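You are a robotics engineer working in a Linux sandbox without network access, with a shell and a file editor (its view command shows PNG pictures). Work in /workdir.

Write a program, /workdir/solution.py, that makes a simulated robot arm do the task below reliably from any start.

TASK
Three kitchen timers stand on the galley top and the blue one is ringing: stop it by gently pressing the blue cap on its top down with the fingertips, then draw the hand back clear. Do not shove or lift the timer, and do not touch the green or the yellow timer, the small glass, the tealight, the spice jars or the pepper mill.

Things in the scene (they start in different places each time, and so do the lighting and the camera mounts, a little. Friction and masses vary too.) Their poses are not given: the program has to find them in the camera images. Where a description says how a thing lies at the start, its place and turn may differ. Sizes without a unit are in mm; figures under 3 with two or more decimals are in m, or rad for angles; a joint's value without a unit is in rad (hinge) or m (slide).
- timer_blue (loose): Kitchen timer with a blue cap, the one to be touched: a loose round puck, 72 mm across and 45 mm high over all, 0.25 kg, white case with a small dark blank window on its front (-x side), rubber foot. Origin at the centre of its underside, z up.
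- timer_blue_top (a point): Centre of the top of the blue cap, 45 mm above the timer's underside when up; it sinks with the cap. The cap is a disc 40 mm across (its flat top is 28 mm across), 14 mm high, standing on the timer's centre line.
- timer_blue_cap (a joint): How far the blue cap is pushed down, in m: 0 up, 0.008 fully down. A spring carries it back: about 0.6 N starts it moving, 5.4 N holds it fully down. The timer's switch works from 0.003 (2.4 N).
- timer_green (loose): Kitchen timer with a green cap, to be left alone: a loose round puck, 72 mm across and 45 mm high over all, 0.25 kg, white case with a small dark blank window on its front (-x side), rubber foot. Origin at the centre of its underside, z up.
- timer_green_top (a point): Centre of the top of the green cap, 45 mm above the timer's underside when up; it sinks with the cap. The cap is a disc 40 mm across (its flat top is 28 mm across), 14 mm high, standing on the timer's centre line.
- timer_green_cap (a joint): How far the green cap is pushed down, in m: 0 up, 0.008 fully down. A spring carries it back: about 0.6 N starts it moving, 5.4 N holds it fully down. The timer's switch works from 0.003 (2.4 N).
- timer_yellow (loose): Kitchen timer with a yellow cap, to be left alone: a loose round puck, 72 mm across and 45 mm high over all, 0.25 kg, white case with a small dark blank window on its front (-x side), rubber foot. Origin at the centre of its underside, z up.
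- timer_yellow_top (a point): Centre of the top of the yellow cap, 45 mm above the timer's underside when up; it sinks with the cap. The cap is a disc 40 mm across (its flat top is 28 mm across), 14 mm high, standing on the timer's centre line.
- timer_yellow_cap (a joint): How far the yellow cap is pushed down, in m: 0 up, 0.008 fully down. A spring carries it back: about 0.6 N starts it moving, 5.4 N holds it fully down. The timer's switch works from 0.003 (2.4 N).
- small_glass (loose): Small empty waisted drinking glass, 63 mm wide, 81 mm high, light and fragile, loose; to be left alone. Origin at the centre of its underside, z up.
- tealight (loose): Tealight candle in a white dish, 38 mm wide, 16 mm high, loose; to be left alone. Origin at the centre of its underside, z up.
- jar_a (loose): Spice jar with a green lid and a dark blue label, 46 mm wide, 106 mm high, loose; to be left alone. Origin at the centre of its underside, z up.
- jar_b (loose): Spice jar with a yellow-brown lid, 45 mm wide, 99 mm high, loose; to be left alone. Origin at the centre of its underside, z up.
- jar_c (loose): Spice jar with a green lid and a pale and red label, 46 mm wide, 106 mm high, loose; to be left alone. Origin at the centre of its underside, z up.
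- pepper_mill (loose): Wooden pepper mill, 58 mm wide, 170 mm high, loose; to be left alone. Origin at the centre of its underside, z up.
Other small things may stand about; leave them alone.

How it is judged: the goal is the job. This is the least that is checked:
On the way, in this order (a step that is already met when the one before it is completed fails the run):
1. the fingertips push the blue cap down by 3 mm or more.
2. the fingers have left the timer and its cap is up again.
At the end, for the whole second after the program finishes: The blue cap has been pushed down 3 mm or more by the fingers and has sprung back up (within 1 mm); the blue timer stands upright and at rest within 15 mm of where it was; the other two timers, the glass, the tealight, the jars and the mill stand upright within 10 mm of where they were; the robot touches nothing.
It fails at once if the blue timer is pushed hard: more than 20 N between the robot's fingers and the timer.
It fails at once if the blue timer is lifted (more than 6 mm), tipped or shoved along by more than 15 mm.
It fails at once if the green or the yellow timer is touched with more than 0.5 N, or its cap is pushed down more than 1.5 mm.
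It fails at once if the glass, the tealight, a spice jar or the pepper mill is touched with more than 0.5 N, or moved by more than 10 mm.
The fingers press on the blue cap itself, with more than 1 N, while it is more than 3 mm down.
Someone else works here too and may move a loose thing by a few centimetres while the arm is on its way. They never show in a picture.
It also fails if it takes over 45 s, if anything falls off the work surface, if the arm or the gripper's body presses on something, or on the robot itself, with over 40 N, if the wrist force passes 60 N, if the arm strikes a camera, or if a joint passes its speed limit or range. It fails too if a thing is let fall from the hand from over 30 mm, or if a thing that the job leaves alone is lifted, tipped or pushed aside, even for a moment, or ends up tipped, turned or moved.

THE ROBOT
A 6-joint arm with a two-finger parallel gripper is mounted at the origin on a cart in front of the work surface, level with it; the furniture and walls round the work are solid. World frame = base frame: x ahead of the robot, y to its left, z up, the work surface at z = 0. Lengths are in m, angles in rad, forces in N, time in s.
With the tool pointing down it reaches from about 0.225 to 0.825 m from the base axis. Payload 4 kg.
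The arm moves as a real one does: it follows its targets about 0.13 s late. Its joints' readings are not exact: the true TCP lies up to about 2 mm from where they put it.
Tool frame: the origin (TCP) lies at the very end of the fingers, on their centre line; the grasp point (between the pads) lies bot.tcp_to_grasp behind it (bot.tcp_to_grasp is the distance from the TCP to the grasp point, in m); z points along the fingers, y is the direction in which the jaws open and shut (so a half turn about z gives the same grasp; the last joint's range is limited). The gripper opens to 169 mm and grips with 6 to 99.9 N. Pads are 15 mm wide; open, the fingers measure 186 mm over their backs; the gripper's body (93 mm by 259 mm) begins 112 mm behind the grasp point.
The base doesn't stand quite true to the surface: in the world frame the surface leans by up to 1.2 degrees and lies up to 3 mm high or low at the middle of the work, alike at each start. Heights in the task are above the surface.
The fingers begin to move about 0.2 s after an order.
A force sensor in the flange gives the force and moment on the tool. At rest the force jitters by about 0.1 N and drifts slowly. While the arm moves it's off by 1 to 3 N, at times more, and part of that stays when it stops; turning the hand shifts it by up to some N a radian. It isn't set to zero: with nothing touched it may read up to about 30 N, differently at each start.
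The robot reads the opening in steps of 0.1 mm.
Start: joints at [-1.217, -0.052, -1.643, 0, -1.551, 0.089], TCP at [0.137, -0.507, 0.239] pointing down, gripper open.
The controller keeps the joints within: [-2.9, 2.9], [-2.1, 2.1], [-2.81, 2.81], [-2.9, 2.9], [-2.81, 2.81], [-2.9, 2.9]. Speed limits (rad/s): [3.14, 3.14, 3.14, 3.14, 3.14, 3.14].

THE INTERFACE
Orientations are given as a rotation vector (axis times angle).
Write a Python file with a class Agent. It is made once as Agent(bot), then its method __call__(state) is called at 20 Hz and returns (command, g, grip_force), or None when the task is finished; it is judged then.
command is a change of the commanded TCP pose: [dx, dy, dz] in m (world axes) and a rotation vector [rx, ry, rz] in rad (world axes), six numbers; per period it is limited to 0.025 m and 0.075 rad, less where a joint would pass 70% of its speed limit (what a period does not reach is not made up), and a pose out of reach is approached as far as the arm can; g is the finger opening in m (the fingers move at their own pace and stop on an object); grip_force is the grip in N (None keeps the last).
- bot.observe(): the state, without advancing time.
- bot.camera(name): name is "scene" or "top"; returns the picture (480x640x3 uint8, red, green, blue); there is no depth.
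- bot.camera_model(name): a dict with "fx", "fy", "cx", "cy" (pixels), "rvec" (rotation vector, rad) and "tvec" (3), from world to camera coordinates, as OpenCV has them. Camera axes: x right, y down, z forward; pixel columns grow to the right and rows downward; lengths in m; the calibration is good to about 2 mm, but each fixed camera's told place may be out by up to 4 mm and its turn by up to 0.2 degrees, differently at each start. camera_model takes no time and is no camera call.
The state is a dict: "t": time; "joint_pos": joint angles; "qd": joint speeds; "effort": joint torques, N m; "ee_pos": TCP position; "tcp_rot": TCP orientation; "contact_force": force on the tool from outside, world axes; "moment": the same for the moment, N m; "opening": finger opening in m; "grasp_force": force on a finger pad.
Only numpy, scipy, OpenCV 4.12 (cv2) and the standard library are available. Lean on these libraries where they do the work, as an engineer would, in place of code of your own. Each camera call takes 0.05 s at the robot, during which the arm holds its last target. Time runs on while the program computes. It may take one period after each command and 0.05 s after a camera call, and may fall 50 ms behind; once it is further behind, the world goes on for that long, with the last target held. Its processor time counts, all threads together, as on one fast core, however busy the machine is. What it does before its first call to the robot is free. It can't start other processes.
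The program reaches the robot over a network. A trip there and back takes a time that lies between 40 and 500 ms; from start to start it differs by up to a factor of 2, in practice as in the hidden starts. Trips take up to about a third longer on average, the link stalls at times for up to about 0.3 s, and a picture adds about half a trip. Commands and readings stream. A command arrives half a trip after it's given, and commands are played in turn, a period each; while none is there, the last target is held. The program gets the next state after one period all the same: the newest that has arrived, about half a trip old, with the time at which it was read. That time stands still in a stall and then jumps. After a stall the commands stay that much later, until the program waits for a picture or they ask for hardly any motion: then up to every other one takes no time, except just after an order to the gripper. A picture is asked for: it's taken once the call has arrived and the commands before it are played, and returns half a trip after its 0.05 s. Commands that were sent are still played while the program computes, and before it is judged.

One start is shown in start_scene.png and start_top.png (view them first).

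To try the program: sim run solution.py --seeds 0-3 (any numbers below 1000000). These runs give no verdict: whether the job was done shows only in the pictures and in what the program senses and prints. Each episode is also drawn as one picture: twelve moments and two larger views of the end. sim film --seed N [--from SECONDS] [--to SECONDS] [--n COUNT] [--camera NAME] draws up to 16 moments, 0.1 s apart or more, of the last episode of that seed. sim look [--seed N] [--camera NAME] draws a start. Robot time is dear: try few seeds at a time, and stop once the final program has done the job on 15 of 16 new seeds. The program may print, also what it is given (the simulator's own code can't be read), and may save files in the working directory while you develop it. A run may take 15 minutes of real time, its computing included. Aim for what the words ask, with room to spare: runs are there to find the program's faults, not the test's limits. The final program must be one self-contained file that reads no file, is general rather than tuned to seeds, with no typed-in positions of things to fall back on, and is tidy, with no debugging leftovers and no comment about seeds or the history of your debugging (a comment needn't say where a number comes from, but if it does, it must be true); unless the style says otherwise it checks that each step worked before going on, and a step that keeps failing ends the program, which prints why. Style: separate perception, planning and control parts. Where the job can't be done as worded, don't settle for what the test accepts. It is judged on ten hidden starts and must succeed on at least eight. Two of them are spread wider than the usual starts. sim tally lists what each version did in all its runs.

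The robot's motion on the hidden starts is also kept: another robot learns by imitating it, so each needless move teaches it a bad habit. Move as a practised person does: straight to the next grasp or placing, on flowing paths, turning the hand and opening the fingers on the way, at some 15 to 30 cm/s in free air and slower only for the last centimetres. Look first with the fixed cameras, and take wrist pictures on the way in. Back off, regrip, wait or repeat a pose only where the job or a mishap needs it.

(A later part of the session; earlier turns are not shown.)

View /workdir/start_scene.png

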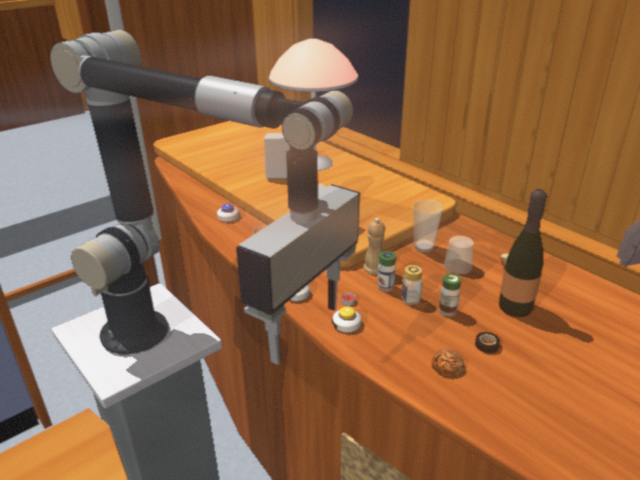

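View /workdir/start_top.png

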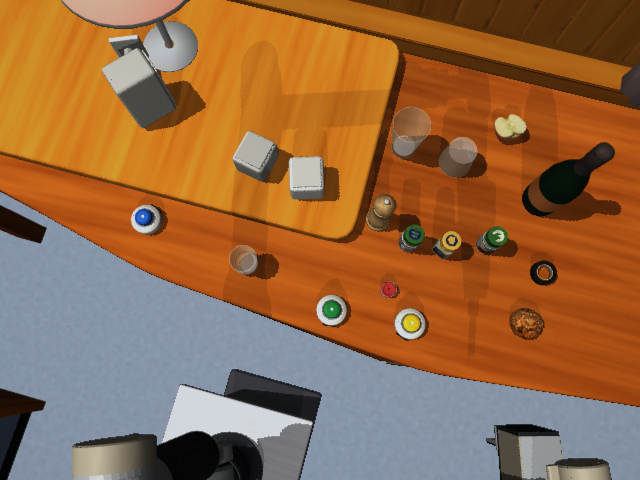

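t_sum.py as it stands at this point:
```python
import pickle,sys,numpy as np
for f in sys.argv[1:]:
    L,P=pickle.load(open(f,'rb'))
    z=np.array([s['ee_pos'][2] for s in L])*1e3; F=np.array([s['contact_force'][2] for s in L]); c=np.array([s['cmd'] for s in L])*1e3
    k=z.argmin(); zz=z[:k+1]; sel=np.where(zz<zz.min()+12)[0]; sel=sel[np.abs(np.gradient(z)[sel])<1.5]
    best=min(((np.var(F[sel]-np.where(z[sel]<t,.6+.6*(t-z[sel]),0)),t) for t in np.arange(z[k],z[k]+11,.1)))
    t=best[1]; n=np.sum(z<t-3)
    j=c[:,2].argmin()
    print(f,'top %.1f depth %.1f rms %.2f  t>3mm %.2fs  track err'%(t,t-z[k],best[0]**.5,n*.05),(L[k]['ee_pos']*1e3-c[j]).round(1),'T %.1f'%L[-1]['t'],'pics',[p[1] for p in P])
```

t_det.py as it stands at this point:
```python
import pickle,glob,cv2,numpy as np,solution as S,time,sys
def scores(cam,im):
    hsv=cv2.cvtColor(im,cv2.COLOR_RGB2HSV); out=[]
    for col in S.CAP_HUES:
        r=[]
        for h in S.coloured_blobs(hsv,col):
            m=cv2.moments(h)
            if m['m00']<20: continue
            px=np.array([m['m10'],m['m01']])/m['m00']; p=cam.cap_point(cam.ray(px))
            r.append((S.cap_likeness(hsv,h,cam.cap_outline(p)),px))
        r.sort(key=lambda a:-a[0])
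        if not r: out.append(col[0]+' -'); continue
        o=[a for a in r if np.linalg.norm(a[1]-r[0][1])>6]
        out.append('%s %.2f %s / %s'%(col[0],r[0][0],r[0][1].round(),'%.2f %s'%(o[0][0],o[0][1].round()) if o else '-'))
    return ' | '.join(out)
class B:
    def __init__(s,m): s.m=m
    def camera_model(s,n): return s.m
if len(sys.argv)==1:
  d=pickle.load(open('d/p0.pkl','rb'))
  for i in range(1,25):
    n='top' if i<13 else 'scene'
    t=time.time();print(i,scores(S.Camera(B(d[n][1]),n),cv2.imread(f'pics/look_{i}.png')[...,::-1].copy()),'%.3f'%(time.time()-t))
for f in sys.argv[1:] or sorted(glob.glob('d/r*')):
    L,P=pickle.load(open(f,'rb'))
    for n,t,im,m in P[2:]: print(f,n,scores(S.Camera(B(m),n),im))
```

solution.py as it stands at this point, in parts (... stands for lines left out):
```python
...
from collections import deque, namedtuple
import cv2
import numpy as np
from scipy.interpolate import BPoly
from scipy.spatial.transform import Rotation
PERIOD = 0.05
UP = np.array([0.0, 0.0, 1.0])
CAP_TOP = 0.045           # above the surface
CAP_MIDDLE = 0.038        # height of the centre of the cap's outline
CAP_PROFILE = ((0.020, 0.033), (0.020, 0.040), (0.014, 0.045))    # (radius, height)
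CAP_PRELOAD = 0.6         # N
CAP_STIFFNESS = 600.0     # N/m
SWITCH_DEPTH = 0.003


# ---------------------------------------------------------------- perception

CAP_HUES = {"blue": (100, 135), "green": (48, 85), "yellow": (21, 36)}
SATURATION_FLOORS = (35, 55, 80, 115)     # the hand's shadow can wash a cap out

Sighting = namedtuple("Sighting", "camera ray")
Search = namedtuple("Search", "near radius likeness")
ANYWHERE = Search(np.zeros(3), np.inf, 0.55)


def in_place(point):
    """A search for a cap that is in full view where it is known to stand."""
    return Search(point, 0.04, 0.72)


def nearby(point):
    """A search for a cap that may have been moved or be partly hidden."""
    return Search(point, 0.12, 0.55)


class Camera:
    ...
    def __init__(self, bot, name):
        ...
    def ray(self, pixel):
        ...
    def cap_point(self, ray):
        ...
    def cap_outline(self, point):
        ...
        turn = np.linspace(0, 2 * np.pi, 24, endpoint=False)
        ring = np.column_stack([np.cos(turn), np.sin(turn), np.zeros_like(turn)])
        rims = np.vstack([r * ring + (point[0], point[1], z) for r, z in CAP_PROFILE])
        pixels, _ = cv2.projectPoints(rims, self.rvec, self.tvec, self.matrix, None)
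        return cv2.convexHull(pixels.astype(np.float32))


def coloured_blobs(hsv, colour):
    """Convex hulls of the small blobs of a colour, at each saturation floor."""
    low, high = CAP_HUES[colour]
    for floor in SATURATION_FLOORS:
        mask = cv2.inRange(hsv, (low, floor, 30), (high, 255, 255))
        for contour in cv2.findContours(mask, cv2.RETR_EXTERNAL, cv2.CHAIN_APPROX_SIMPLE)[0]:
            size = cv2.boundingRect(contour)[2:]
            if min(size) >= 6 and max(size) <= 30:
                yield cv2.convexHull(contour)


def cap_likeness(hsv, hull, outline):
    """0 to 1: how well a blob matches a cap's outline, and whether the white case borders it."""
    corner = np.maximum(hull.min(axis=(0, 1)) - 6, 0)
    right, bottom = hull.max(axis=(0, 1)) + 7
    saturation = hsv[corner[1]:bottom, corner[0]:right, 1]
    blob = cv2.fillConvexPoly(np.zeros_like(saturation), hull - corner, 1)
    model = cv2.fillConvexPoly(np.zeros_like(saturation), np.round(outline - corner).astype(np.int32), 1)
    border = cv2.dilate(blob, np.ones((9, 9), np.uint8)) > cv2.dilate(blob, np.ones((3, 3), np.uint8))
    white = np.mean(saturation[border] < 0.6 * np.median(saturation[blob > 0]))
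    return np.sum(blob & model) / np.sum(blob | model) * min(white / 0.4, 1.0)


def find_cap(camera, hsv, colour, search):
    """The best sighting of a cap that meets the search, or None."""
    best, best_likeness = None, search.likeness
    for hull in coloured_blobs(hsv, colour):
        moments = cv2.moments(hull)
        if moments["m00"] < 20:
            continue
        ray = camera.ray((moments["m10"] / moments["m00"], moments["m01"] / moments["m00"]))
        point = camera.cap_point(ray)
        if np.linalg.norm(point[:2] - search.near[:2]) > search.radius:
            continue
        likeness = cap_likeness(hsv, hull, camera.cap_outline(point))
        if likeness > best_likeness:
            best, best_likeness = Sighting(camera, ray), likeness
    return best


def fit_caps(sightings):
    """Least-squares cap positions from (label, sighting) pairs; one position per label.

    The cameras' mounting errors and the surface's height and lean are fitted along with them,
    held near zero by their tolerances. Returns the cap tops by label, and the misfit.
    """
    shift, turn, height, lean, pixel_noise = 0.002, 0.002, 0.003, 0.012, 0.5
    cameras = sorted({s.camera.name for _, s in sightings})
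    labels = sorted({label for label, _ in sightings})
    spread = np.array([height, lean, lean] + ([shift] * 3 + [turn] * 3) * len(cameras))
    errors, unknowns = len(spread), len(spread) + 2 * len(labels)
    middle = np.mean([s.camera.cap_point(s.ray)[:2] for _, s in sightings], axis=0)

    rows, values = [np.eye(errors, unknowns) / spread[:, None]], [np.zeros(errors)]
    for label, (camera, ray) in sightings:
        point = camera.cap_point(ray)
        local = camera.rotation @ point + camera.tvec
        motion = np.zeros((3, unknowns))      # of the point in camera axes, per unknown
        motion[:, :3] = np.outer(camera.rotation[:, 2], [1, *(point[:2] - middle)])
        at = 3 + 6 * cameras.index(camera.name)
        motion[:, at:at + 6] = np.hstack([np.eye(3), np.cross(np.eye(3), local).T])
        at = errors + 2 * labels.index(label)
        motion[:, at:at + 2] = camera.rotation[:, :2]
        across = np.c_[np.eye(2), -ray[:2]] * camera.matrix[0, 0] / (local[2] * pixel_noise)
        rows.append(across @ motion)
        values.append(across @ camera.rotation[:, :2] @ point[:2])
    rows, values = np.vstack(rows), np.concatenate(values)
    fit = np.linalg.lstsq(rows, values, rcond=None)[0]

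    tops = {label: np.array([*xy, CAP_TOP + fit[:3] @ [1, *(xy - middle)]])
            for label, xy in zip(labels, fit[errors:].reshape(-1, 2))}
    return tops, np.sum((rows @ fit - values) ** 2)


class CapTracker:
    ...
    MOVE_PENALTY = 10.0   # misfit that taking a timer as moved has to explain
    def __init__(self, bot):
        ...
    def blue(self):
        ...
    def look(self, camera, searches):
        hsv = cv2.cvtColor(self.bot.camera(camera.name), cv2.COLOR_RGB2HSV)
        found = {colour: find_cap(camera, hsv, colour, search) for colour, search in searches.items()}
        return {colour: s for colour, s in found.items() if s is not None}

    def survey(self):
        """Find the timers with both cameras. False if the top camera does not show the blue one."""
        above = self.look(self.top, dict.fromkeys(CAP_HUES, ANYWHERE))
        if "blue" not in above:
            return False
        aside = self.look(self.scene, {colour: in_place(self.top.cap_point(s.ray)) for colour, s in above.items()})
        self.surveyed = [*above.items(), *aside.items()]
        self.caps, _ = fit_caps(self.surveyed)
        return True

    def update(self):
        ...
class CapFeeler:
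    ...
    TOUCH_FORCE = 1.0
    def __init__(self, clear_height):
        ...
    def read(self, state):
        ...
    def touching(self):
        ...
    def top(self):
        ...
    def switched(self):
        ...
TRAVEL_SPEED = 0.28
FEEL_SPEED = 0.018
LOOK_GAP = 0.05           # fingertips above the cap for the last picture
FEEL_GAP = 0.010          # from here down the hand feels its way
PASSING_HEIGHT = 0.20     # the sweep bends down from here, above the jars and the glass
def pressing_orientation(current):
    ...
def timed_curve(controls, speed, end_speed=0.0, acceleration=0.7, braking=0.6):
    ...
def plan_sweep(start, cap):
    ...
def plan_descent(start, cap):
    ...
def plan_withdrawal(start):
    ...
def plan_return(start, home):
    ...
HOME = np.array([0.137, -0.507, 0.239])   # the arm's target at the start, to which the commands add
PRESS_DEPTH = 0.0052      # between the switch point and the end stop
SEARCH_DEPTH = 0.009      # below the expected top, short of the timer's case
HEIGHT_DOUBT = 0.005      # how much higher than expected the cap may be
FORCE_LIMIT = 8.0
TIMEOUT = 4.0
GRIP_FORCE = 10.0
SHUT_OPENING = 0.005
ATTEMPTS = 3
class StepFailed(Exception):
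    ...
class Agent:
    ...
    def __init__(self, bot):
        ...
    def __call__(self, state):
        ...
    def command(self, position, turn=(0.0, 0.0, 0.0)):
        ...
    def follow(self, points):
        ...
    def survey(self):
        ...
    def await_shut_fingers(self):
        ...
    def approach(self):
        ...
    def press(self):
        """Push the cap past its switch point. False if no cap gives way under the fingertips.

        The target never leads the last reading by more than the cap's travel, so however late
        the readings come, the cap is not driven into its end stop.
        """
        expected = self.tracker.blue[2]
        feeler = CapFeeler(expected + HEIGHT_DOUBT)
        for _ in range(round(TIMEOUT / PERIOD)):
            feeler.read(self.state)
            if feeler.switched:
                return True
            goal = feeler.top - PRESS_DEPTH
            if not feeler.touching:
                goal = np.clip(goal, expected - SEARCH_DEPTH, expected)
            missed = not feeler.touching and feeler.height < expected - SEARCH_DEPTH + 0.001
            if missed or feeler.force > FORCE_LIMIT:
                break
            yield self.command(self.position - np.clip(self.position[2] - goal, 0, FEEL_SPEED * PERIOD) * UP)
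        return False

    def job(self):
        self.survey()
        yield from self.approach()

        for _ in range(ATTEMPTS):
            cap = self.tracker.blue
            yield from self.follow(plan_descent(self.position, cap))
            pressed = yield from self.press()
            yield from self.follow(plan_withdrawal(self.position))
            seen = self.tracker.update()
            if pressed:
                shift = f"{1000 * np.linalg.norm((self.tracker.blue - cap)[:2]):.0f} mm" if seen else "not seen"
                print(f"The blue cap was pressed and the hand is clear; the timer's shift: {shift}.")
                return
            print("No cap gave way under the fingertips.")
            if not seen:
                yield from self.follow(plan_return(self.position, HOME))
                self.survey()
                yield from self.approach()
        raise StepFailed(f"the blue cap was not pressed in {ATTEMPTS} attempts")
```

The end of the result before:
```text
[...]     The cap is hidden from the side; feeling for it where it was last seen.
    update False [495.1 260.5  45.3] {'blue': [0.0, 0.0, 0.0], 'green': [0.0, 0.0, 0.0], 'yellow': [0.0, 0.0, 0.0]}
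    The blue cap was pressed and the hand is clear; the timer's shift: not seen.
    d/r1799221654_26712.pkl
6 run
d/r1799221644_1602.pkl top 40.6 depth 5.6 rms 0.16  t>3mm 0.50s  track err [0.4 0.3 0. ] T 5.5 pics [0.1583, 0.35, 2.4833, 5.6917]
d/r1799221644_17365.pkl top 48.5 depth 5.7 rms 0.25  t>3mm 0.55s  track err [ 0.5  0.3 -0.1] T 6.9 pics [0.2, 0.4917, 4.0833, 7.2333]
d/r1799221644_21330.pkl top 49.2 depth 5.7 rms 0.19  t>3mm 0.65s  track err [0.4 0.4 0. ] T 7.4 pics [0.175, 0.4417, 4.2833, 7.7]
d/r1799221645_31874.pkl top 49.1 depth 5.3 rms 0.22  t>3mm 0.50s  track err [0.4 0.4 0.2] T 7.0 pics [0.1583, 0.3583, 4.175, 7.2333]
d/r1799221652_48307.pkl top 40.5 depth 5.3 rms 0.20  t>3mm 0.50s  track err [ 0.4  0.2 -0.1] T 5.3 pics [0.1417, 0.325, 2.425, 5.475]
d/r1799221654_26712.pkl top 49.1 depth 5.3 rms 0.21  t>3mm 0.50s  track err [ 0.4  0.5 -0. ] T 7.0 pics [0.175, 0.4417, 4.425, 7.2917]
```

```bash
cd /workdir; python3 t_det.py d/r*; python3 -c "
import pickle,glob,cv2,numpy as np
L,P=pickle.load(open(glob.glob('d/r*_26712.pkl')[0],'rb'))
im=[P[k][2][170:290,180:300,::-1] for k in (1,2,3)]
cv2.imwrite('m0.png',cv2.resize(np.hstack(im),None,fx=5,fy=5,interpolation=cv2.INTER_NEAREST))"
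```

View /workdir/m0.png

```text
d/r1799221644_1602.pkl scene b 0.82 [376. 329.] / 0.37 [ 94. 107.] | g 0.65 [236. 237.] / - | y 0.88 [307. 269.] / 0.63 [106. 260.]
d/r1799221644_1602.pkl scene b 0.81 [376. 328.] / 0.00 [382.  31.] | g 0.66 [236. 238.] / - | y 0.87 [307. 269.] / 0.65 [446. 301.]
d/r1799221644_17365.pkl scene b 0.76 [237. 240.] / 0.29 [80. 69.] | g 0.75 [285. 278.] / 0.56 [443. 294.] | y 0.89 [380. 310.] / 0.58 [431. 276.]
d/r1799221644_17365.pkl scene b 0.80 [237. 240.] / 0.24 [ 91. 116.] | g 0.77 [285. 278.] / 0.54 [443. 294.] | y 0.91 [380. 310.] / 0.59 [431. 276.]
d/r1799221644_21330.pkl scene b 0.80 [227. 222.] / 0.43 [  8. 400.] | g 0.71 [298. 275.] / 0.63 [441. 299.] | y 0.88 [402. 321.] / 0.30 [152. 274.]
d/r1799221644_21330.pkl scene b 0.76 [227. 223.] / 0.20 [88. 51.] | g 0.71 [298. 276.] / 0.60 [439. 298.] | y 0.88 [402. 321.] / 0.46 [68. 69.]
d/r1799221645_31874.pkl scene b 0.82 [236. 223.] / 0.55 [ 59. 155.] | g 0.85 [309. 264.] / 0.35 [426. 272.] | y 0.90 [397. 320.] / 0.58 [401. 260.]
d/r1799221645_31874.pkl scene b 0.83 [235. 223.] / 0.54 [329.  98.] | g 0.85 [309. 264.] / 0.44 [426. 271.] | y 0.91 [397. 320.] / 0.56 [401. 259.]
d/r1799221652_48307.pkl scene b 0.91 [408. 326.] / 0.60 [399. 146.] | g 0.81 [254. 232.] / 0.31 [403. 267.] | y 0.91 [303. 269.] / 0.91 [425. 290.]
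d/r1799221652_48307.pkl scene b 0.88 [408. 326.] / 0.65 [190.  78.] | g 0.86 [254. 232.] / 0.47 [407. 268.] | y 0.92 [303. 269.] / 0.60 [425. 291.]
d/r1799221654_26712.pkl scene b 0.44 [118. 235.] / 0.38 [109. 248.] | g 0.86 [302. 274.] / 0.47 [412. 257.] | y 0.91 [375. 304.] / 0.46 [434. 276.]
d/r1799221654_26712.pkl scene b 0.40 [348.  94.] / 0.33 [122. 352.] | g 0.86 [302. 274.] / 0.41 [456. 294.] | y 0.90 [375. 304.] / 0.47 [434. 275.]
```

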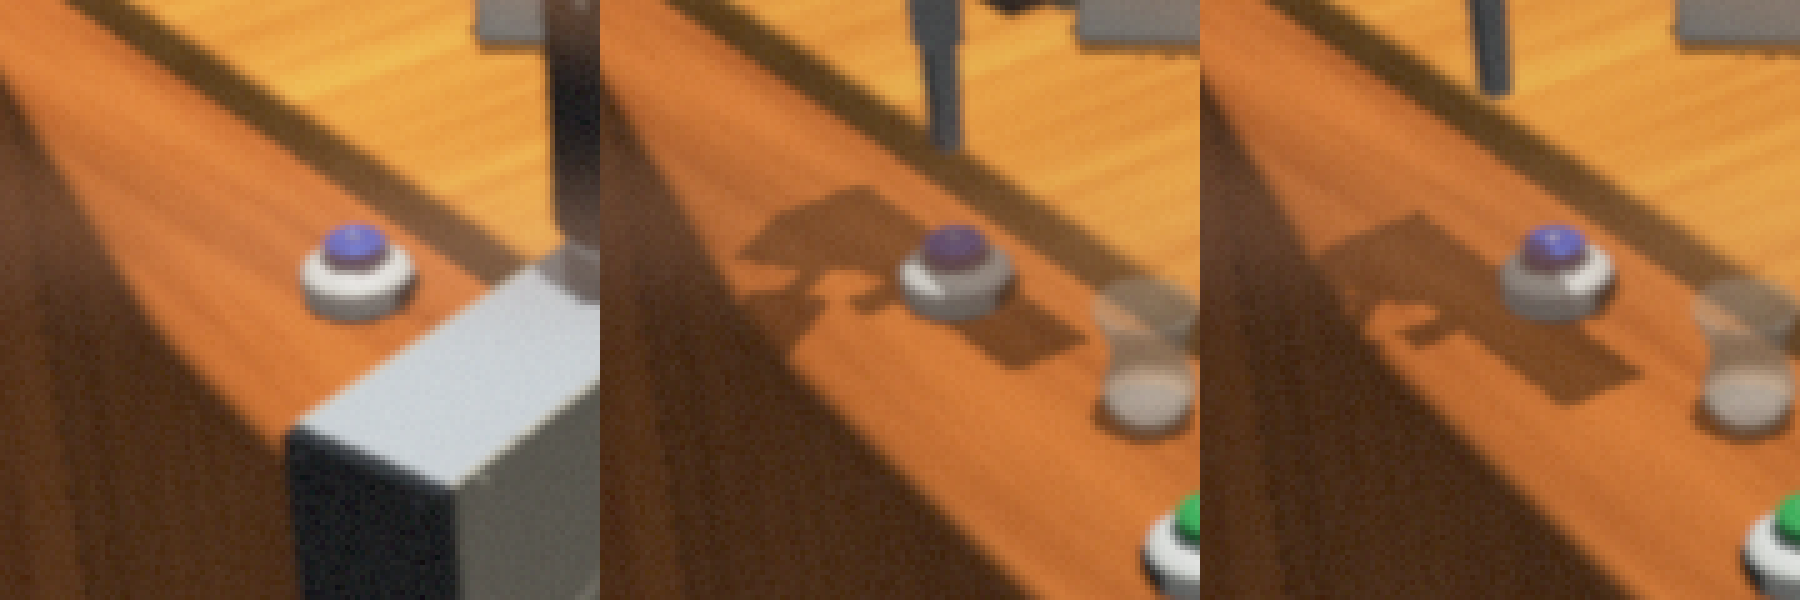

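```bash
cd /workdir; python3 -c "
import pickle,glob,cv2,numpy as np
np.set_printoptions(linewidth=220)
L,P=pickle.load(open(glob.glob('d/r*_26712.pkl')[0],'rb'))
for k in (2,3):
  im=P[k][2][212:232,238:264]; h=cv2.cvtColor(im,cv2.COLOR_RGB2HSV); lab=cv2.cvtColor(im,cv2.COLOR_RGB2LAB).astype(int)-128
  if k==2: print(h[...,0]);print(h[...,1])
  print(lab[...,2])
"
```

```text
[[ 13  13  13  13  12  13  13  12  13  13  13  13  12  12  13  13  13  13  13  14  14  14  14  14  14  15]
 [ 13  12  11  13  12  13  13  13  13  13  12  12  12  12  13  12  13  13  13  13  14  14  14  14  15  14]
 [ 12  13  13  13  13  13  13  13  12  12  12  11   9  10  11  11  12  12  13  13  13  13  13  14  15  15]
 [ 12  12  13  13  13  13  13  13  11   9   6   0 174 172 177   4   7  11  12  13  13  13  13  13  14  14]
 [ 12  13  13  12  13  13  11   9   4 173 165 154 154 152 149 153 163   2   9  12  13  13  12  14  13  14]
 [ 12  13  13  13  13  12   9 177 160 148 144 151 155 148 147 144 148 158   3  11  13  13  13  13  13  13]
 [ 12  13  13  12  12  11   6 167 149 142 147 145 143 146 142 141 144 151 176  10  12  12  12  12  13  13]
 [ 13  12  13  13  13  12   5 166 147 146 144 141 140 140 141 143 149 158 174   7  11  12  12  12  13  13]
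 [ 13  14  13  12  11  11   6 175 161 153 147 145 144 145 146 150 163 170 179   7  12  12  12  11  13  13]
 [ 12  13  12  11  11  12   9   5 173 170 166 164 163 165 168 171 171   0   4  10  12  11  11  11  12  13]
 [ 13  12  10  11  12  12  10   7   3 175 173 173 175 172 174 176   0   2   8  12  11  12  12  11  12  13]
 [ 12  12  10  18  16  15  14   9   7   2   1 179 177   1   3   5   8   9  13  13  14  13  13  11  12  12]
 [ 12  11  12  19  17  16  17  14  14   9   9   8   8   7  11  10  11  12  11  11  14  16  13  11  12  12]
 [ 13  12  11  18  18  18  18  16  15  15  10  15  13  15  13  11  12  13  11  13  12  13   9  11  12  12]
 [ 13  12  11  14  17  19  22  19  18  14  16  12  12  12  14  13  14  16  15  12  12  13  12  12  12  13]
 [ 12  12  12  12  14  15  21  20  16  18  14  15  14  13  14  12  13  13  13  11   9  11  13  13  12  12]
 [ 12  12  11  14  12  13  16  18  19  18  14  14  11  15  14  11  15  12  13  12  12  12  12  12  13  13]
 [ 13  12  11   9  16  15  14  14  15  16  14  12  16  14  13  11  11  11  13  11  10  11  10  13  12  13]
 [ 12  12  12  12  14  12  14  13  12  14  12  12  13  13  15  12  11  14  11  11  14  13  12  12  13  13]
 [ 13  13  12  12  11  13  11  13  16  15  12  12  13  17  12  14  13  16  13  14  10  11  12  13  12  13]]
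[[165 169 176 178 175 180 177 172 179 181 181 179 176 178 176 179 175 168 165 162 154 154 150 156 160 157]
 [173 166 166 174 177 176 179 176 179 180 179 178 176 176 179 175 176 175 173 169 161 164 158 155 162 162]
 [163 168 166 173 168 172 179 179 173 174 163 157 145 149 155 159 165 170 175 177 169 166 159 160 153 160]
 [168 164 166 168 177 167 168 166 160 139 110  77  71  74  77  88 117 147 166 180 172 175 163 161 153 155]
 [166 169 171 171 169 165 153 130  95  75  62  49  36  47  54  53  66  83 134 165 174 176 172 171 169 159]
 [166 161 172 169 166 163 131  75  58  63  60  50  41  39  51  63  58  60  84 143 170 175 177 171 172 166]
 [166 171 167 165 159 151 105  64  63  63  67  58  54  55  63  63  63  54  64 118 146 163 170 170 178 174]
 [173 166 162 169 152 127  83  60  59  61  64  64  63  64  63  64  64  57  62  84 101 117 143 163 173 173]
 [163 181 162 141 106  82  72  59  62  64  57  57  60  67  55  50  61  63  65  68  63  68  94 135 164 175]
 [162 164 138  98  64  56  61  71  66  63  68  68  66  66  62  61  70  69  72  65  54  48  58  99 144 177]
 [177 147  95  52  36  29  49  70  62  68  65  68  65  67  69  66  62  62  65  57  50  44  53  80 136 168]
 [164 124  57  26  20  23  32  47  63  62  59  59  62  64  62  61  66  55  46  45  43  40  46  65 117 164]
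 [150 109  44  23  18  16  19  28  43  51  52  55  53  51  51  48  44  43  37  42  39  44  44  56  95 154]
 [169 117  48  21  15  15  13  21  26  32  33  33  37  36  34  36  36  37  37  37  40  42  44  59 107 161]
 [162 126  60  26  19  14  14  14  18  24  30  30  30  35  35  31  33  34  36  36  37  44  56  92 130 165]
 [170 137  81  33  21  14  13  15  14  18  24  29  28  32  30  32  34  32  35  36  46  53  83 125 149 161]
 [171 153 104  51  30  25  21  15  16  14  20  27  30  30  29  33  35  40  39  50  57  75 114 135 165 167]
 [173 160 116  68  40  40  30  25  26  26  24  31  36  35  39  41  45  49  47  51  58  91 131 155 170 170]
 [167 174 151  98  57  39  39  36  33  32  37  39  41  44  42  42  44  48  41  52  56  95 137 162 175 167]
 [179 181 173 143  90  56  48  38  36  33  35  40  34  42  41  46  45  46  45  58  75 108 154 169 164 168]]
[[ 30  32  36  39  42  45  44  43  45  45  46  45  44  45  45  45  40  35  32  29  26  25  24  25  27  26]
 [ 30  29  30  34  37  42  44  44  44  45  44  44  43  44  45  44  44  42  40  34  29  28  26  26  27  27]
 [ 29  30  30  32  32  35  39  43  43  42  38  34  30  32  34  36  39  42  43  41  35  31  27  27  26  27]
 [ 30  29  29  30  32  31  33  36  35  27  16   7   1   1   4  10  18  30  39  45  42  40  33  29  26  27]
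 [ 29  30  30  30  30  30  26  20  11   1  -4  -7  -6  -8 -10  -8  -5   9  25  39  44  43  40  36  32  29]
 [ 29  29  31  31  29  28  19   4  -6 -11 -11  -8  -6  -7  -9 -12 -10  -7   9  29  41  44  44  42  39  34]
 [ 29  31  30  29  28  25  12  -3 -11 -12 -12 -11 -10 -10 -12 -13 -12  -9   3  20  32  39  42  43  44  41]
 [ 32  30  29  30  27  21   9  -3 -10 -11 -12 -13 -13 -13 -13 -13 -11  -6   1  11  18  25  33  40  43  43]
 [ 29  33  29  24  17  13   8   2  -5  -9 -10 -10 -11 -13 -10  -8  -4  -1   4   8  10  12  18  29  40  44]
 [ 29  30  23  16  10   9   8   7   1  -1  -3  -4  -5  -3  -2   0   0   4   6   9   9   8  10  19  32  44]
 [ 31  25  15   9   7   5   7   8   5   2   0   1   2   0   1   2   4   5   7   9   8   8   9  14  29  41]
 [ 27  21  10   6   5   5   6   6   7   5   4   3   2   4   5   5   7   7   7   8   8   7   8  11  23  37]
 [ 25  18   8   6   5   4   5   5   7   7   6   6   6   6   7   7   6   7   6   7   7   9   7   9  16  31]
 [ 29  19   8   5   4   4   4   5   5   6   5   6   7   7   6   6   6   6   6   6   7   7   6   8  16  29]
 [ 27  20   9   5   5   4   4   4   5   5   6   5   5   6   6   6   6   7   7   6   6   7   8  12  18  29]
 [ 28  21  12   5   4   3   4   4   4   5   5   5   5   6   5   5   6   6   6   5   6   7  11  16  21  28]
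 [ 29  24  15   8   5   4   4   4   4   4   4   5   5   5   5   5   6   6   6   7   8  10  14  17  24  29]
 [ 30  26  17   8   6   6   5   4   5   5   4   4   6   6   6   6   6   7   7   7   7  11  15  21  25  29]
 [ 32  33  26  15   8   5   6   5   5   5   5   5   6   6   6   6   6   7   5   7   8  12  17  23  28  28]
 [ 43  44  38  25  13   8   6   5   6   5   5   5   5   7   5   7   6   7   6   8   9  14  22  26  27  28]]
[[ 44  44  44  44  45  44  44  44  44  44  45  43  45  43  44  43  41  34  32  29  25  26  26  26  26  26]
 [ 43  43  44  44  44  46  44  44  44  44  44  43  44  43  44  45  45  43  39  33  29  27  27  26  27  25]
 [ 42  42  42  43  45  44  44  44  43  40  34  30  26  25  27  32  39  44  43  40  35  30  29  27  26  26]
 [ 43  41  42  42  44  43  43  39  28  14   2  -5 -11 -12 -10  -3  11  26  38  43  43  39  33  30  28  27]
 [ 44  42  42  41  42  42  38  24  -2 -23 -29 -27 -23 -24 -31 -31 -24 -10  16  38  45  44  39  34  31  28]
 [ 43  43  44  41  41  38  30   8 -17 -31 -34 -24 -16 -21 -34 -39 -36 -29  -6  26  42  44  43  42  39  35]
 [ 44  44  42  43  41  36  18   0 -14 -20 -26 -29 -28 -32 -38 -39 -38 -33 -15  14  29  37  42  44  43  40]
 [ 44  44  44  43  40  30  14  -3 -10 -12 -17 -27 -35 -38 -39 -38 -35 -28 -12   5  13  22  33  40  44  43]
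 [ 43  42  42  38  30  21  11   0  -6  -8 -11 -17 -27 -33 -34 -31 -25 -16  -4   4   8  11  17  27  39  44]
 [ 43  42  38  27  16  11   8   4  -1  -4  -4  -8 -12 -18 -17 -14  -8  -3   3   5   6   7   8  15  30  42]
 [ 39  38  29  16   8   7   9   6   2   2   0  -1  -2  -3  -3   0   0   2   5   5   4   5   7  11  25  40]
 [ 32  27  17   9   8   6   7   7   6   3   3   3   2   3   1   3   5   5   4   5   5   6   5   8  19  36]
 [ 27  19  12   7   7   7   6   7   7   7   7   7   6   4   3   4   5   4   4   4   5   5   5   7  13  31]
 [ 26  19  11   8   6   6   5   6   6   6   6   7   6   6   5   3   4   4   3   4   3   4   5   6  13  31]
 [ 27  20  13   8   5   6   6   6   6   6   6   6   6   6   5   5   5   4   4   5   5   5   5   8  16  31]
 [ 27  22  13   8   6   6   6   5   5   6   6   5   6   5   5   5   4   4   4   5   5   6   7  13  21  31]
 [ 28  21  14   7   5   5   5   5   5   5   5   5   5   6   6   5   4   4   5   5   6   8  12  17  24  33]
 [ 26  22  15   8   7   5   5   5   5   5   5   6   5   6   6   6   6   5   5   5   8  11  15  21  29  36]
 [ 30  26  19   9   6   5   4   7   5   5   5   5   5   5   6   5   5   5   5   6   8  10  17  25  35  41]
 [ 29  30  24  16   9   6   5   5   5   5   6   4   5   5   6   6   5   5   6   6   8  12  24  33  39  42]]
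```

```bash
cd /workdir; python3 - <<'E'
s=open('solution.py').read()
def rep(a,b):
    global s
    assert s.count(a)==1,a
    s=s.replace(a,b)
i=s.index('CAP_HUES = '); j=s.index('Sighting = ')
s=s[:i]+'''# How strongly a pixel shows each cap colour, from its Lab a and b, and the levels at which blobs
# are cut out. There are several levels because shadow and glare can all but wash a cap out.
CAP_COLOURS = {
    "blue": (lambda a, b: -b, (-6, -3, 0, 4, 9, 16)),
    "green": (lambda a, b: -a - 0.4 * np.abs(b), (-10, -6, -2, 3, 9)),
    "yellow": (lambda a, b: b - 1.5 * np.abs(a), (14, 22, 30, 40)),
}

'''+s[j:]
i=s.index('def coloured_blobs'); j=s.index('        moments = cv2.moments')
s=s[:i]+'''def small_blobs(strength, levels):
    """Convex hulls of the roughly cap-sized blobs above each level."""
    for level in levels:
        mask = (strength > level).astype(np.uint8)
        for contour in cv2.findContours(mask, cv2.RETR_LIST, cv2.CHAIN_APPROX_SIMPLE)[0]:
            size = cv2.boundingRect(contour)[2:]
            if min(size) >= 6 and max(size) <= 30:
                yield cv2.convexHull(contour)


def cap_likeness(strength, chroma, hull, outline):
    """0 to 1: how well a blob matches a cap's outline and stands out from a white case round it."""
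    corner = np.maximum(hull.min(axis=(0, 1)) - 6, 0)
    right, bottom = hull.max(axis=(0, 1)) + 7
    window = np.s_[corner[1]:bottom, corner[0]:right]
    strength, chroma = strength[window], chroma[window]
    blob = cv2.fillConvexPoly(np.zeros(chroma.shape, np.uint8), hull - corner, 1)
    model = cv2.fillConvexPoly(np.zeros_like(blob), np.round(outline - corner).astype(np.int32), 1)
    border = cv2.dilate(blob, np.ones((9, 9), np.uint8)) > cv2.dilate(blob, np.ones((3, 3), np.uint8))
    white = border & (chroma < WHITE_CHROMA)
    if not white.any():
        return 0.0
    overlap = np.sum(blob & model) / np.sum(blob | model)
    contrast = np.median(strength[blob > 0]) - np.median(strength[white])
    return overlap * min(white.sum() / border.sum() / 0.4, 1) * np.clip(contrast / LEAST_CONTRAST, 0, 1)


def find_cap(camera, picture, colour, search):
    """The best sighting of a cap that meets the search, or None."""
    _, a, b = (channel.astype(np.float32) - 128 for channel in cv2.split(cv2.cvtColor(picture, cv2.COLOR_RGB2LAB)))
    measure, levels = CAP_COLOURS[colour]
    strength, chroma = measure(a, b), cv2.magnitude(a, b)
    best, best_likeness = None, search.likeness
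    for hull in small_blobs(strength, levels):
'''+s[j:]
rep("cap_likeness(hsv, hull,","cap_likeness(strength, chroma, hull,")
rep("hsv = cv2.cvtColor(self.bot.camera(camera.name), cv2.COLOR_RGB2HSV)","picture = self.bot.camera(camera.name)")
rep("find_cap(camera, hsv, colour, search) for","find_cap(camera, picture, colour, search) for")
rep("dict.fromkeys(CAP_HUES","dict.fromkeys(CAP_COLOURS")
rep('''}

Sighting =''','''}
WHITE_CHROMA = 20         # the case is greyer than this
LEAST_CONTRAST = 10       # between a cap and its case

Sighting =''')
open('solution.py','w').write(s)
t=open('t_det.py').read()
t=t.replace("hsv=cv2.cvtColor(im,cv2.COLOR_RGB2HSV); out=[]","lab=cv2.cvtColor(im,cv2.COLOR_RGB2LAB).astype(np.float32)-128; a,b=lab[...,1],lab[...,2]; ch=np.hypot(a,b); out=[]")
t=t.replace("S.CAP_HUES:","S.CAP_COLOURS:\n        st=S.CAP_COLOURS[col][0](a,b)").replace("S.coloured_blobs(hsv,col)","S.small_blobs(st,S.CAP_COLOURS[col][1])").replace("cap_likeness(hsv,","cap_likeness(st,ch,").replace("key=lambda a:-a[0]","key=lambda q:-q[0]").replace("[a for a in r if np.linalg.norm(a[1]","[q for q in r if np.linalg.norm(q[1]").replace("glob.glob('d/r*')","glob.glob('d/r*')+glob.glob('old/r*')")
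open('t_det.py','w').write(t)
E
python3 t_det.py
```

```text
1 b 0.97 [212. 271.] / 0.19 [422. 244.] | g 0.97 [311. 280.] / 0.62 [473. 256.] | y 0.93 [459. 327.] / 0.64 [429. 228.] 0.169
2 b 0.98 [313. 294.] / 0.48 [534. 194.] | g 0.96 [452. 274.] / 0.63 [493. 234.] | y 0.97 [191. 247.] / 0.60 [405. 223.] 0.068
3 b 0.95 [434. 335.] / 0.18 [534. 204.] | g 0.94 [312. 287.] / 0.59 [491. 240.] | y 0.88 [206. 265.] / 0.53 [381. 191.] 0.114
4 b 0.95 [323. 307.] / 0.17 [419. 239.] | g 0.96 [209. 245.] / 0.63 [504. 248.] | y 0.91 [446. 333.] / 0.55 [464. 228.] 0.102
5 b 0.94 [173. 263.] / 0.62 [ 11. 466.] | g 0.96 [330. 291.] / 0.82 [457. 245.] | y 0.93 [468. 300.] / 0.62 [423. 246.] 0.075
6 b 0.95 [206. 255.] / 0.31 [529. 204.] | g 0.95 [418. 306.] / 0.67 [399. 223.] | y 0.88 [323. 298.] / 0.57 [469. 236.] 0.066
7 b 0.95 [234. 238.] / 0.12 [406. 233.] | g 0.94 [425. 308.] / 0.72 [461. 201.] | y 0.91 [315. 279.] / 0.69 [184.  77.] 0.063
8 b 0.98 [188. 268.] / 0.57 [388. 137.] | g 0.97 [304. 295.] / 0.64 [491. 235.] | y 0.94 [430. 275.] / 0.72 [421. 220.] 0.065
9 b 0.96 [445. 309.] / 0.73 [599. 474.] | g 0.96 [195. 278.] / 0.64 [409. 205.] | y 0.92 [316. 273.] / 0.47 [438. 236.] 0.075
10 b 0.93 [180. 235.] / 0.58 [636. 113.] | g 0.95 [315. 270.] / 0.70 [634. 114.] | y 0.88 [452. 313.] / 0.68 [191.  85.] 0.065
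11 b 0.94 [167. 268.] / 0.20 [470. 256.] | g 0.94 [321. 297.] / 0.65 [453. 224.] | y 0.89 [457. 286.] / 0.53 [417. 220.] 0.072
12 b 0.96 [461. 312.] / 0.34 [536. 218.] | g 0.97 [199. 262.] / 0.60 [502. 251.] | y 0.93 [304. 293.] / 0.48 [461. 265.] 0.062
13 b 0.85 [248. 234.] / 0.53 [408. 270.] | g 0.86 [393. 276.] / 0.50 [433. 243.] | y 0.90 [392. 320.] / 0.64 [281. 210.] 0.119
14 b 0.72 [386. 283.] / 0.46 [495. 356.] | g 0.90 [404. 314.] / 0.43 [452. 291.] | y 0.91 [244. 230.] / 0.70 [389. 262.] 0.100
15 b 0.91 [358. 325.] / 0.51 [445. 298.] | g 0.72 [386. 261.] / 0.55 [447. 283.] | y 0.88 [242. 230.] / 0.81 [377. 283.] 0.137
16 b 0.76 [435. 298.] / 0.44 [410. 286.] | g 0.89 [258. 232.] / 0.70 [435. 255.] | y 0.88 [380. 334.] / 0.59 [372. 252.] 0.136
17 b 0.88 [236. 220.] / 0.46 [324.  93.] | g 0.83 [457. 276.] / 0.47 [423. 274.] | y 0.90 [408. 321.] / 0.43 [364. 245.] 0.093
18 b 0.87 [250. 241.] / 0.42 [400. 291.] | g 0.91 [367. 319.] / 0.75 [402. 276.] | y 0.37 [511. 263.] / 0.24 [365. 462.] 0.086
19 b 0.61 [268. 242.] / 0.40 [425. 309.] | g 0.84 [379. 320.] / 0.79 [448. 261.] | y 0.62 [431. 287.] / 0.32 [369. 248.] 0.105
20 b 0.90 [237. 239.] / 0.40 [440. 316.] | g 0.79 [443. 293.] / 0.43 [431. 270.] | y 0.89 [380. 310.] / 0.49 [336. 139.] 0.094
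21 b 0.90 [376. 328.] / 0.30 [235. 244.] | g 0.80 [236. 238.] / 0.46 [325. 170.] | y 0.67 [407. 279.] / 0.43 [341. 107.] 0.077
22 b 0.90 [236. 222.] / 0.46 [394. 278.] | g 0.68 [463. 280.] / 0.53 [423. 290.] | y 0.88 [397. 319.] / 0.77 [401. 257.] 0.127
23 b 0.91 [227. 222.] / 0.49 [398. 284.] | g 0.76 [440. 297.] / 0.45 [428. 276.] | y 0.89 [402. 321.] / 0.43 [404. 264.] 0.100
24 b 0.90 [408. 326.] / 0.49 [406. 283.] | g 0.88 [254. 232.] / 0.77 [407. 265.] | y 0.60 [377. 249.] / 0.50 [425. 288.] 0.110
d/r1799221644_1602.pkl scene b 0.89 [376. 328.] / 0.30 [367. 253.] | g 0.83 [236. 238.] / 0.37 [306. 276.] | y 0.91 [307. 269.] / 0.80 [406. 280.]
d/r1799221644_1602.pkl scene b 0.88 [376. 329.] / 0.37 [341. 128.] | g 0.82 [236. 238.] / 0.71 [402. 259.] | y 0.91 [307. 269.] / 0.66 [407. 277.]
d/r1799221644_17365.pkl scene b 0.86 [237. 240.] / 0.43 [215. 177.] | g 0.84 [285. 278.] / 0.83 [443. 293.] | y 0.89 [380. 310.] / 0.49 [111. 474.]
d/r1799221644_17365.pkl scene b 0.86 [236. 240.] / 0.44 [203. 164.] | g 0.84 [285. 278.] / 0.81 [443. 293.] | y 0.89 [380. 310.] / 0.56 [257. 171.]
d/r1799221644_21330.pkl scene b 0.94 [227. 222.] / 0.49 [398. 284.] | g 0.91 [298. 276.] / 0.66 [439. 297.] | y 0.92 [402. 321.] / 0.43 [260. 142.]
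d/r1799221644_21330.pkl scene b 0.92 [227. 223.] / 0.46 [398. 284.] | g 0.91 [298. 276.] / 0.75 [440. 297.] | y 0.92 [402. 321.] / 0.39 [404. 264.]
d/r1799221645_31874.pkl scene b 0.88 [236. 222.] / 0.43 [394. 278.] | g 0.88 [309. 264.] / 0.66 [463. 280.] | y 0.91 [397. 319.] / 0.82 [401. 257.]
d/r1799221645_31874.pkl scene b 0.89 [236. 223.] / 0.47 [394. 278.] | g 0.89 [309. 264.] / 0.68 [463. 279.] | y 0.89 [397. 319.] / 0.81 [401. 257.]
d/r1799221652_48307.pkl scene b 0.90 [408. 326.] / 0.50 [498. 360.] | g 0.87 [254. 232.] / 0.66 [466. 294.] | y 0.90 [303. 268.] / 0.70 [426. 288.]
d/r1799221652_48307.pkl scene b 0.88 [408. 326.] / 0.57 [405. 285.] | g 0.88 [254. 232.] / 0.73 [407. 265.] | y 0.89 [303. 268.] / 0.49 [425. 288.]
d/r1799221654_26712.pkl scene b 0.81 [250. 219.] / 0.66 [232. 159.] | g 0.90 [302. 274.] / 0.62 [430. 297.] | y 0.90 [375. 303.] / 0.41 [434. 274.]
d/r1799221654_26712.pkl scene b 0.86 [251. 219.] / 0.58 [220. 145.] | g 0.93 [302. 274.] / 0.56 [430. 298.] | y 0.90 [375. 303.] / 0.37 [434. 274.]
old/r1799221296_8758.pkl scene b 0.92 [292. 279.] / 0.71 [386. 283.] | g 0.92 [404. 314.] / 0.43 [452. 291.] | y 0.91 [244. 230.] / 0.72 [389. 262.]
old/r1799221296_8758.pkl scene b 0.92 [292. 279.] / 0.73 [386. 283.] | g 0.93 [404. 314.] / 0.43 [452. 291.] | y 0.91 [244. 230.] / 0.73 [389. 261.]
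old/r1799221297_2457.pkl scene b 0.91 [358. 326.] / 0.49 [444. 299.] | g 0.91 [296. 266.] / 0.73 [444. 304.] | y 0.89 [242. 230.] / 0.72 [377. 283.]
old/r1799221297_2457.pkl scene b 0.92 [358. 325.] / 0.38 [445. 298.] | g 0.88 [296. 266.] / 0.74 [386. 261.] | y 0.90 [242. 230.] / 0.78 [377. 283.]
old/r1799221297_32701.pkl scene b 0.91 [248. 235.] / 0.47 [408. 270.] | g 0.85 [393. 276.] / 0.84 [305. 259.] | y 0.90 [392. 320.] / 0.64 [408. 253.]
old/r1799221297_32701.pkl scene b 0.91 [248. 235.] / 0.44 [392. 297.] | g 0.85 [305. 259.] / 0.83 [393. 275.] | y 0.90 [392. 320.] / 0.63 [408. 253.]
old/r1799221556_13471.pkl scene b 0.86 [250. 241.] / 0.49 [114. 240.] | g 0.91 [367. 319.] / 0.72 [402. 276.] | y 0.89 [300. 285.] / 0.35 [513. 266.]
old/r1799221556_13471.pkl scene b 0.88 [250. 241.] / 0.45 [113. 240.] | g 0.91 [367. 319.] / 0.73 [402. 276.] | y 0.88 [301. 285.] / 0.45 [225. 196.]
old/r1799221556_29305.pkl scene b 0.90 [299. 284.] / 0.71 [434. 298.] | g 0.90 [258. 232.] / 0.65 [435. 255.] | y 0.93 [380. 334.] / 0.60 [306. 101.]
old/r1799221556_29305.pkl scene b 0.87 [299. 284.] / 0.72 [434. 298.] | g 0.87 [258. 232.] / 0.70 [435. 255.] | y 0.94 [380. 334.] / 0.49 [267. 211.]
old/r1799221556_73756.pkl scene b 0.92 [237. 220.] / 0.39 [214. 159.] | g 0.81 [313. 271.] / 0.80 [457. 276.] | y 0.91 [408. 321.] / 0.41 [308. 145.]
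old/r1799221556_73756.pkl scene b 0.91 [236. 220.] / 0.34 [393. 288.] | g 0.80 [457. 276.] / 0.77 [313. 271.] | y 0.92 [408. 321.] / 0.48 [413.  87.]
old/r1799221557_31487.pkl scene b 0.89 [270. 243.] / 0.41 [428. 306.] | g 0.86 [380. 320.] / 0.79 [448. 261.] | y 0.89 [306. 277.] / 0.62 [431. 287.]
old/r1799221557_31487.pkl scene b 0.91 [270. 244.] / 0.37 [428. 306.] | g 0.86 [380. 320.] / 0.81 [448. 261.] | y 0.90 [306. 277.] / 0.61 [431. 288.]
```

```bash
cd /workdir; python3 - <<'E'
s=open('solution.py').read()
def rep(a,b):
    global s
    assert s.count(a)==1,a
    s=s.replace(a,b)
i=s.index('def find_cap'); j=s.index('def fit_caps')
s=s[:i]+'''def find_cap(camera, a, b, colour, search):
    """The best sighting of a cap that meets the search, or None. Of two alike, the nearer wins."""
    measure, levels = CAP_COLOURS[colour]
    strength, chroma = measure(a, b), cv2.magnitude(a, b)
    found = []
    for hull in small_blobs(strength, levels):
        moments = cv2.moments(hull)
        if moments["m00"] < 20:
            continue
        ray = camera.ray((moments["m10"] / moments["m00"], moments["m01"] / moments["m00"]))
        point = camera.cap_point(ray)
        remoteness = np.linalg.norm(point[:2] - search.near[:2]) / search.radius
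        if remoteness < 1:
            likeness = cap_likeness(strength, chroma, hull, camera.cap_outline(point))
            if likeness > search.likeness:
                found.append((likeness - 0.15 * remoteness, Sighting(camera, ray)))
    return max(found, key=lambda option: option[0])[1] if found else None


'''+s[j:]
rep('''        picture = self.bot.camera(camera.name)
        found = {colour: find_cap(camera, picture, colour, search)''','''        lab = cv2.cvtColor(self.bot.camera(camera.name), cv2.COLOR_RGB2LAB)
        a, b = (channel.astype(np.float32) - 128 for channel in cv2.split(lab)[1:])
        found = {colour: find_cap(camera, a, b, colour, search)''')
rep("0.04, 0.72","0.04, 0.76"); rep("0.12, 0.55","0.12, 0.6"); rep("np.inf, 0.55","np.inf, 0.7")
open('solution.py','w').write(s)
E
cat > t_rep.py <<'E'
import pickle,glob,cv2,numpy as np,solution as S,time
cv2.setNumThreads(1)
for f in sorted(glob.glob('d/r*')+glob.glob('old/r*')):
    L,P=pickle.load(open(f,'rb')); it=iter(P)
    class B:
        def camera(s,n): return next(it)[2]
        def camera_model(s,n): return [p[3] for p in P if p[0]==n][0]
    T=S.CapTracker(B()); t0=time.process_time(); T.survey(); b0=T.blue; t1=time.process_time(); r=T.update(); t2=time.process_time()
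    # what the side view alone would give had blue been moved
    it=iter(P[2:]); seen=T.look(T.scene,{**{c:S.in_place(p) for c,p in T.caps.items()},'blue':S.nearby(T.blue)})
    tops,_=S.fit_caps([x for x in T.surveyed]+[('moved' if c=='blue' else c,s) for c,s in seen.items()])
    _,m0=S.fit_caps(T.surveyed+list(seen.items()))
    print(f[-10:],''.join(c[0] for c,s in T.surveyed if s.camera.name=='scene').ljust(3),''.join(c[0] for c in seen),r,(T.blue*1e3).round(1),((T.blue-b0)*1e3).round(1),'alone',((tops['moved']-T.blue)*1e3).round(1),'gain %.1f'%(m0-_),'ms %.0f %.0f'%((t1-t0)*1e3,(t2-t1)*1e3))
E
python3 t_rep.py
```

```text
Traceback (most recent call last):
  File "/workdir/t_rep.py", line 13, in <module>
    print(f[-10:],''.join(c[0] for c,s in T.surveyed if s.camera.name=='scene').ljust(3),''.join(c[0] for c in seen),r,(T.blue*1e3).round(1),((T.blue-b0)*1e3).round(1),'alone',((tops['moved']-T.blue)*1e3).round(1),'gain %.1f'%(m0-_),'ms %.0f %.0f'%((t1-t0)*1e3,(t2-t1)*1e3))
                                                                                                                                                                                                                                   ~~^~
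TypeError: unsupported operand type(s) for -: 'float' and 'dict'
```

```bash
cd /workdir; sed -i 's/tops,_=S/tops,m1=S/; s/m0-_/m0-m1/' t_rep.py; python3 t_rep.py
```

```text
4_1602.pkl bg  bgy True [ 457.1 -377.6   43. ] [-0.2 -0.4 -0.5] alone [-1.3 -1.3  0.5] gain 0.6 ms 176 34
_17365.pkl by  bgy True [447.6 217.6  46. ] [ 0.   0.  -0.5] alone [-0.9 -2.   0.3] gain 0.3 ms 99 56
_21330.pkl by  bgy True [442.  274.8  49.3] [-0.1  0.  -0. ] alone [ 0.4  1.6 -0.2] gain 0.2 ms 142 46
_31874.pkl by  bgy True [477.8 287.8  49.2] [-0.1  0.1  0. ] alone [ 0.5  2.  -0.2] gain 0.3 ms 105 55
_48307.pkl bg  bgy True [ 498.6 -410.4   41.3] [ 0.  -0.3 -0.2] alone [-0.4 -0.6  0.2] gain 0.1 ms 111 53
_26712.pkl by  bgy True [495.  261.1  45.9] [-0.1  0.1 -0.5] alone [-1.2 -0.4  0.2] gain 0.3 ms 98 54
6_8758.pkl gy  bgy True [421.7 -76.5  44.4] [ 0.2 -0.5 -0.4] alone [-0.9 -2.1  0.4] gain 0.8 ms 115 47
7_2457.pkl by  bgy True [ 405.3 -364.9   39.7] [-0.1 -0.1 -0.9] alone [-1.9 -1.7  0.6] gain 1.2 ms 163 58
_32701.pkl by  bgy True [442.  181.3  48.1] [ 0.3  0.  -0.8] alone [-1.3 -3.8  0.4] gain 1.2 ms 133 52
_13471.pkl bg  bgy True [476.2 201.7  47.1] [-0.4 -0.2  0.3] alone [-1.8 -0.5  0.3] gain 0.8 ms 120 52
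_29305.pkl gy  bgy True [ 409.  -105.1   44.7] [-0.3 -0.3 -0.2] alone [-1.6 -2.1  0.3] gain 1.1 ms 173 59
_73756.pkl by  bgy True [465.4 262.   46.4] [-0.2 -0.2  0. ] alone [-0.3  0.8 -0. ] gain 0.2 ms 119 50
_31487.pkl g   bgy True [496.2 133.3  47.8] [-0.1 -0.5  2.8] alone [-1.6 -3.5  0.9] gain 0.6 ms 98 48
```

```bash
cd /workdir; python3 - <<'E'
s=open('solution.py').read()
def rep(a,b):
    global s
    assert s.count(a)==1,a
    s=s.replace(a,b)
rep('''            if feeler.switched:
                return True''','''            if feeler.switched:
                print(f"Blue cap down {1000 * feeler.depth:.1f} mm, at {feeler.force:.1f} N.")
                return True''')
rep('''                shift = f"{1000 * np.linalg.norm((self.tracker.blue - cap)[:2]):.0f} mm" if seen else "not seen"
                print(f"The blue cap was pressed and the hand is clear; the timer's shift: {shift}.")
''','''                shift = 1000 * np.linalg.norm((self.tracker.blue - cap)[:2])
                print(f"Hand drawn back; the timer is {shift:.0f} mm from where it stood." if seen
                      else "Hand drawn back; the timer is not seen from the side.")
''')
open('solution.py','w').write(s)
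E
cat > fa.py <<'E'
_s=CapTracker.survey
def _sv(s):
    r=_s(s); d=np.array([0.025,0.03,0]); out=[]
    for c,x in s.surveyed:
        if c=='blue':
            l=x.camera.rotation@(x.camera.cap_point(x.ray)+d)+x.camera.tvec; x=Sighting(x.camera,l/l[2])
        out.append((c,x))
    print('true',s.blue); s.surveyed=out; s.caps,_=fit_caps(out); return r
CapTracker.survey=_sv
E
cat > fb.py <<'E'
_v=CapTracker.update; _n=[0]
def _vv(s):
    r=_v(s); _n[0]+=1
    if _n[0]==1: s.caps['blue']=s.blue+[0.0,0.03,0]
    return r
CapTracker.update=_vv
E
mv d/r* old/; cat solution.py tail.py fa.py > dev_a.py; cat solution.py tail.py fb.py > dev_b.py; sim run dev_a.py --seeds 13-14; sim run dev_b.py --seeds 15; python3 t_sum.py d/r*
```

```text
seed 13: ran (9.7 s, 0.39 s of it while the program computed)
  peaks (forces smoothed over 0.04 s; joint_speed as a share of its limit): {'wrist_N': 4.4, 'joint_speed': 0.27}
  printed:
    true [0.49909966 0.36209369 0.04847528]
    update True [501.6 365.1  48. ] {'blue': [-22.4, -26.9, -0.5], 'green': [-0.5, -0.4, -0.5], 'yellow': [0.1, 0.0, -0.2]}
    Blue cap down 5.2 mm, at 3.7 N.
    update True [497.2 360.7  47.9] {'blue': [-4.4, -4.4, -0.1], 'green': [-0.0, 0.0, 0.0], 'yellow': [0.0, -0.0, 0.0]}
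    Hand drawn back; the timer is 6 mm from where it stood.
    d/r1799221812_16687.pkl
seed 14: ran (7.87 s, 0.34 s of it while the program computed)
  peaks (forces smoothed over 0.04 s; joint_speed as a share of its limit): {'wrist_N': 3.98, 'joint_speed': 0.22}
  printed:
    true [ 0.42424916 -0.08892304  0.04543678]
    update True [423.6 -90.   45.4] {'blue': [-25.6, -31.1, -0.3], 'green': [-0.1, -0.0, 0.2], 'yellow': [0.0, -0.0, -0.2]}
    Blue cap down 4.4 mm, at 3.2 N.
    update True [422.4 -91.4  45.4] {'blue': [-1.2, -1.3, -0.0], 'green': [0.1, -0.0, -0.0], 'yellow': [0.0, -0.0, -0.0]}
    Hand drawn back; the timer is 2 mm from where it stood.
    d/r1799221810_39999.pkl
seed 13 drawn, picture: /workdir/pics/film_17_13.png
seed 14 drawn, picture: /workdir/pics/film_17_14.png
2 run
seed 15: ran (12.2 s, 0.37 s of it while the program computed)
  peaks (forces smoothed over 0.04 s; joint_speed as a share of its limit): {'wrist_N': 4.28, 'joint_speed': 0.18}
  printed:
    update True [ 488.8 -329.9   41. ] {'blue': [-0.3, -0.2, -0.1], 'green': [-0.1, -0.3, 0.6], 'yellow': [0.4, 0.5, 0.4]}
    update True [ 488.9 -329.8   41.2] {'blue': [0.1, -29.9, 0.2], 'green': [0.1, 0.1, -0.2], 'yellow': [-0.2, 0.0, 0.0]}
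    No cap gave way under the fingertips.
    Blue cap down 4.3 mm, at 3.2 N.
    update True [ 488.9 -329.9   41.1] {'blue': [-0.0, -0.0, -0.0], 'green': [-0.0, -0.0, 0.0], 'yellow': [0.0, -0.0, -0.0]}
    Hand drawn back; the timer is 0 mm from where it stood.
    d/r1799221828_13323.pkl
seed 15 drawn, picture: /workdir/pics/film_18_15.png
1 run
d/r1799221810_39999.pkl top 44.1 depth 5.0 rms 0.18  t>3mm 0.40s  track err [ 0.5  0.4 -0. ] T 6.3 pics [0.1333, 0.4917, 3.2333, 6.4667]
d/r1799221812_16687.pkl top 49.2 depth 5.3 rms 0.19  t>3mm 0.60s  track err [0.6 0.5 0. ] T 8.0 pics [0.175, 0.6083, 4.9167, 8.2667]
d/r1799221828_13323.pkl top 31.5 depth 0.0 rms 0.31  t>3mm 0.00s  track err [ 0.4  0.3 -0.5] T 10.5 pics [0.1917, 0.575, 2.9167, 6.4833, 10.775]
```

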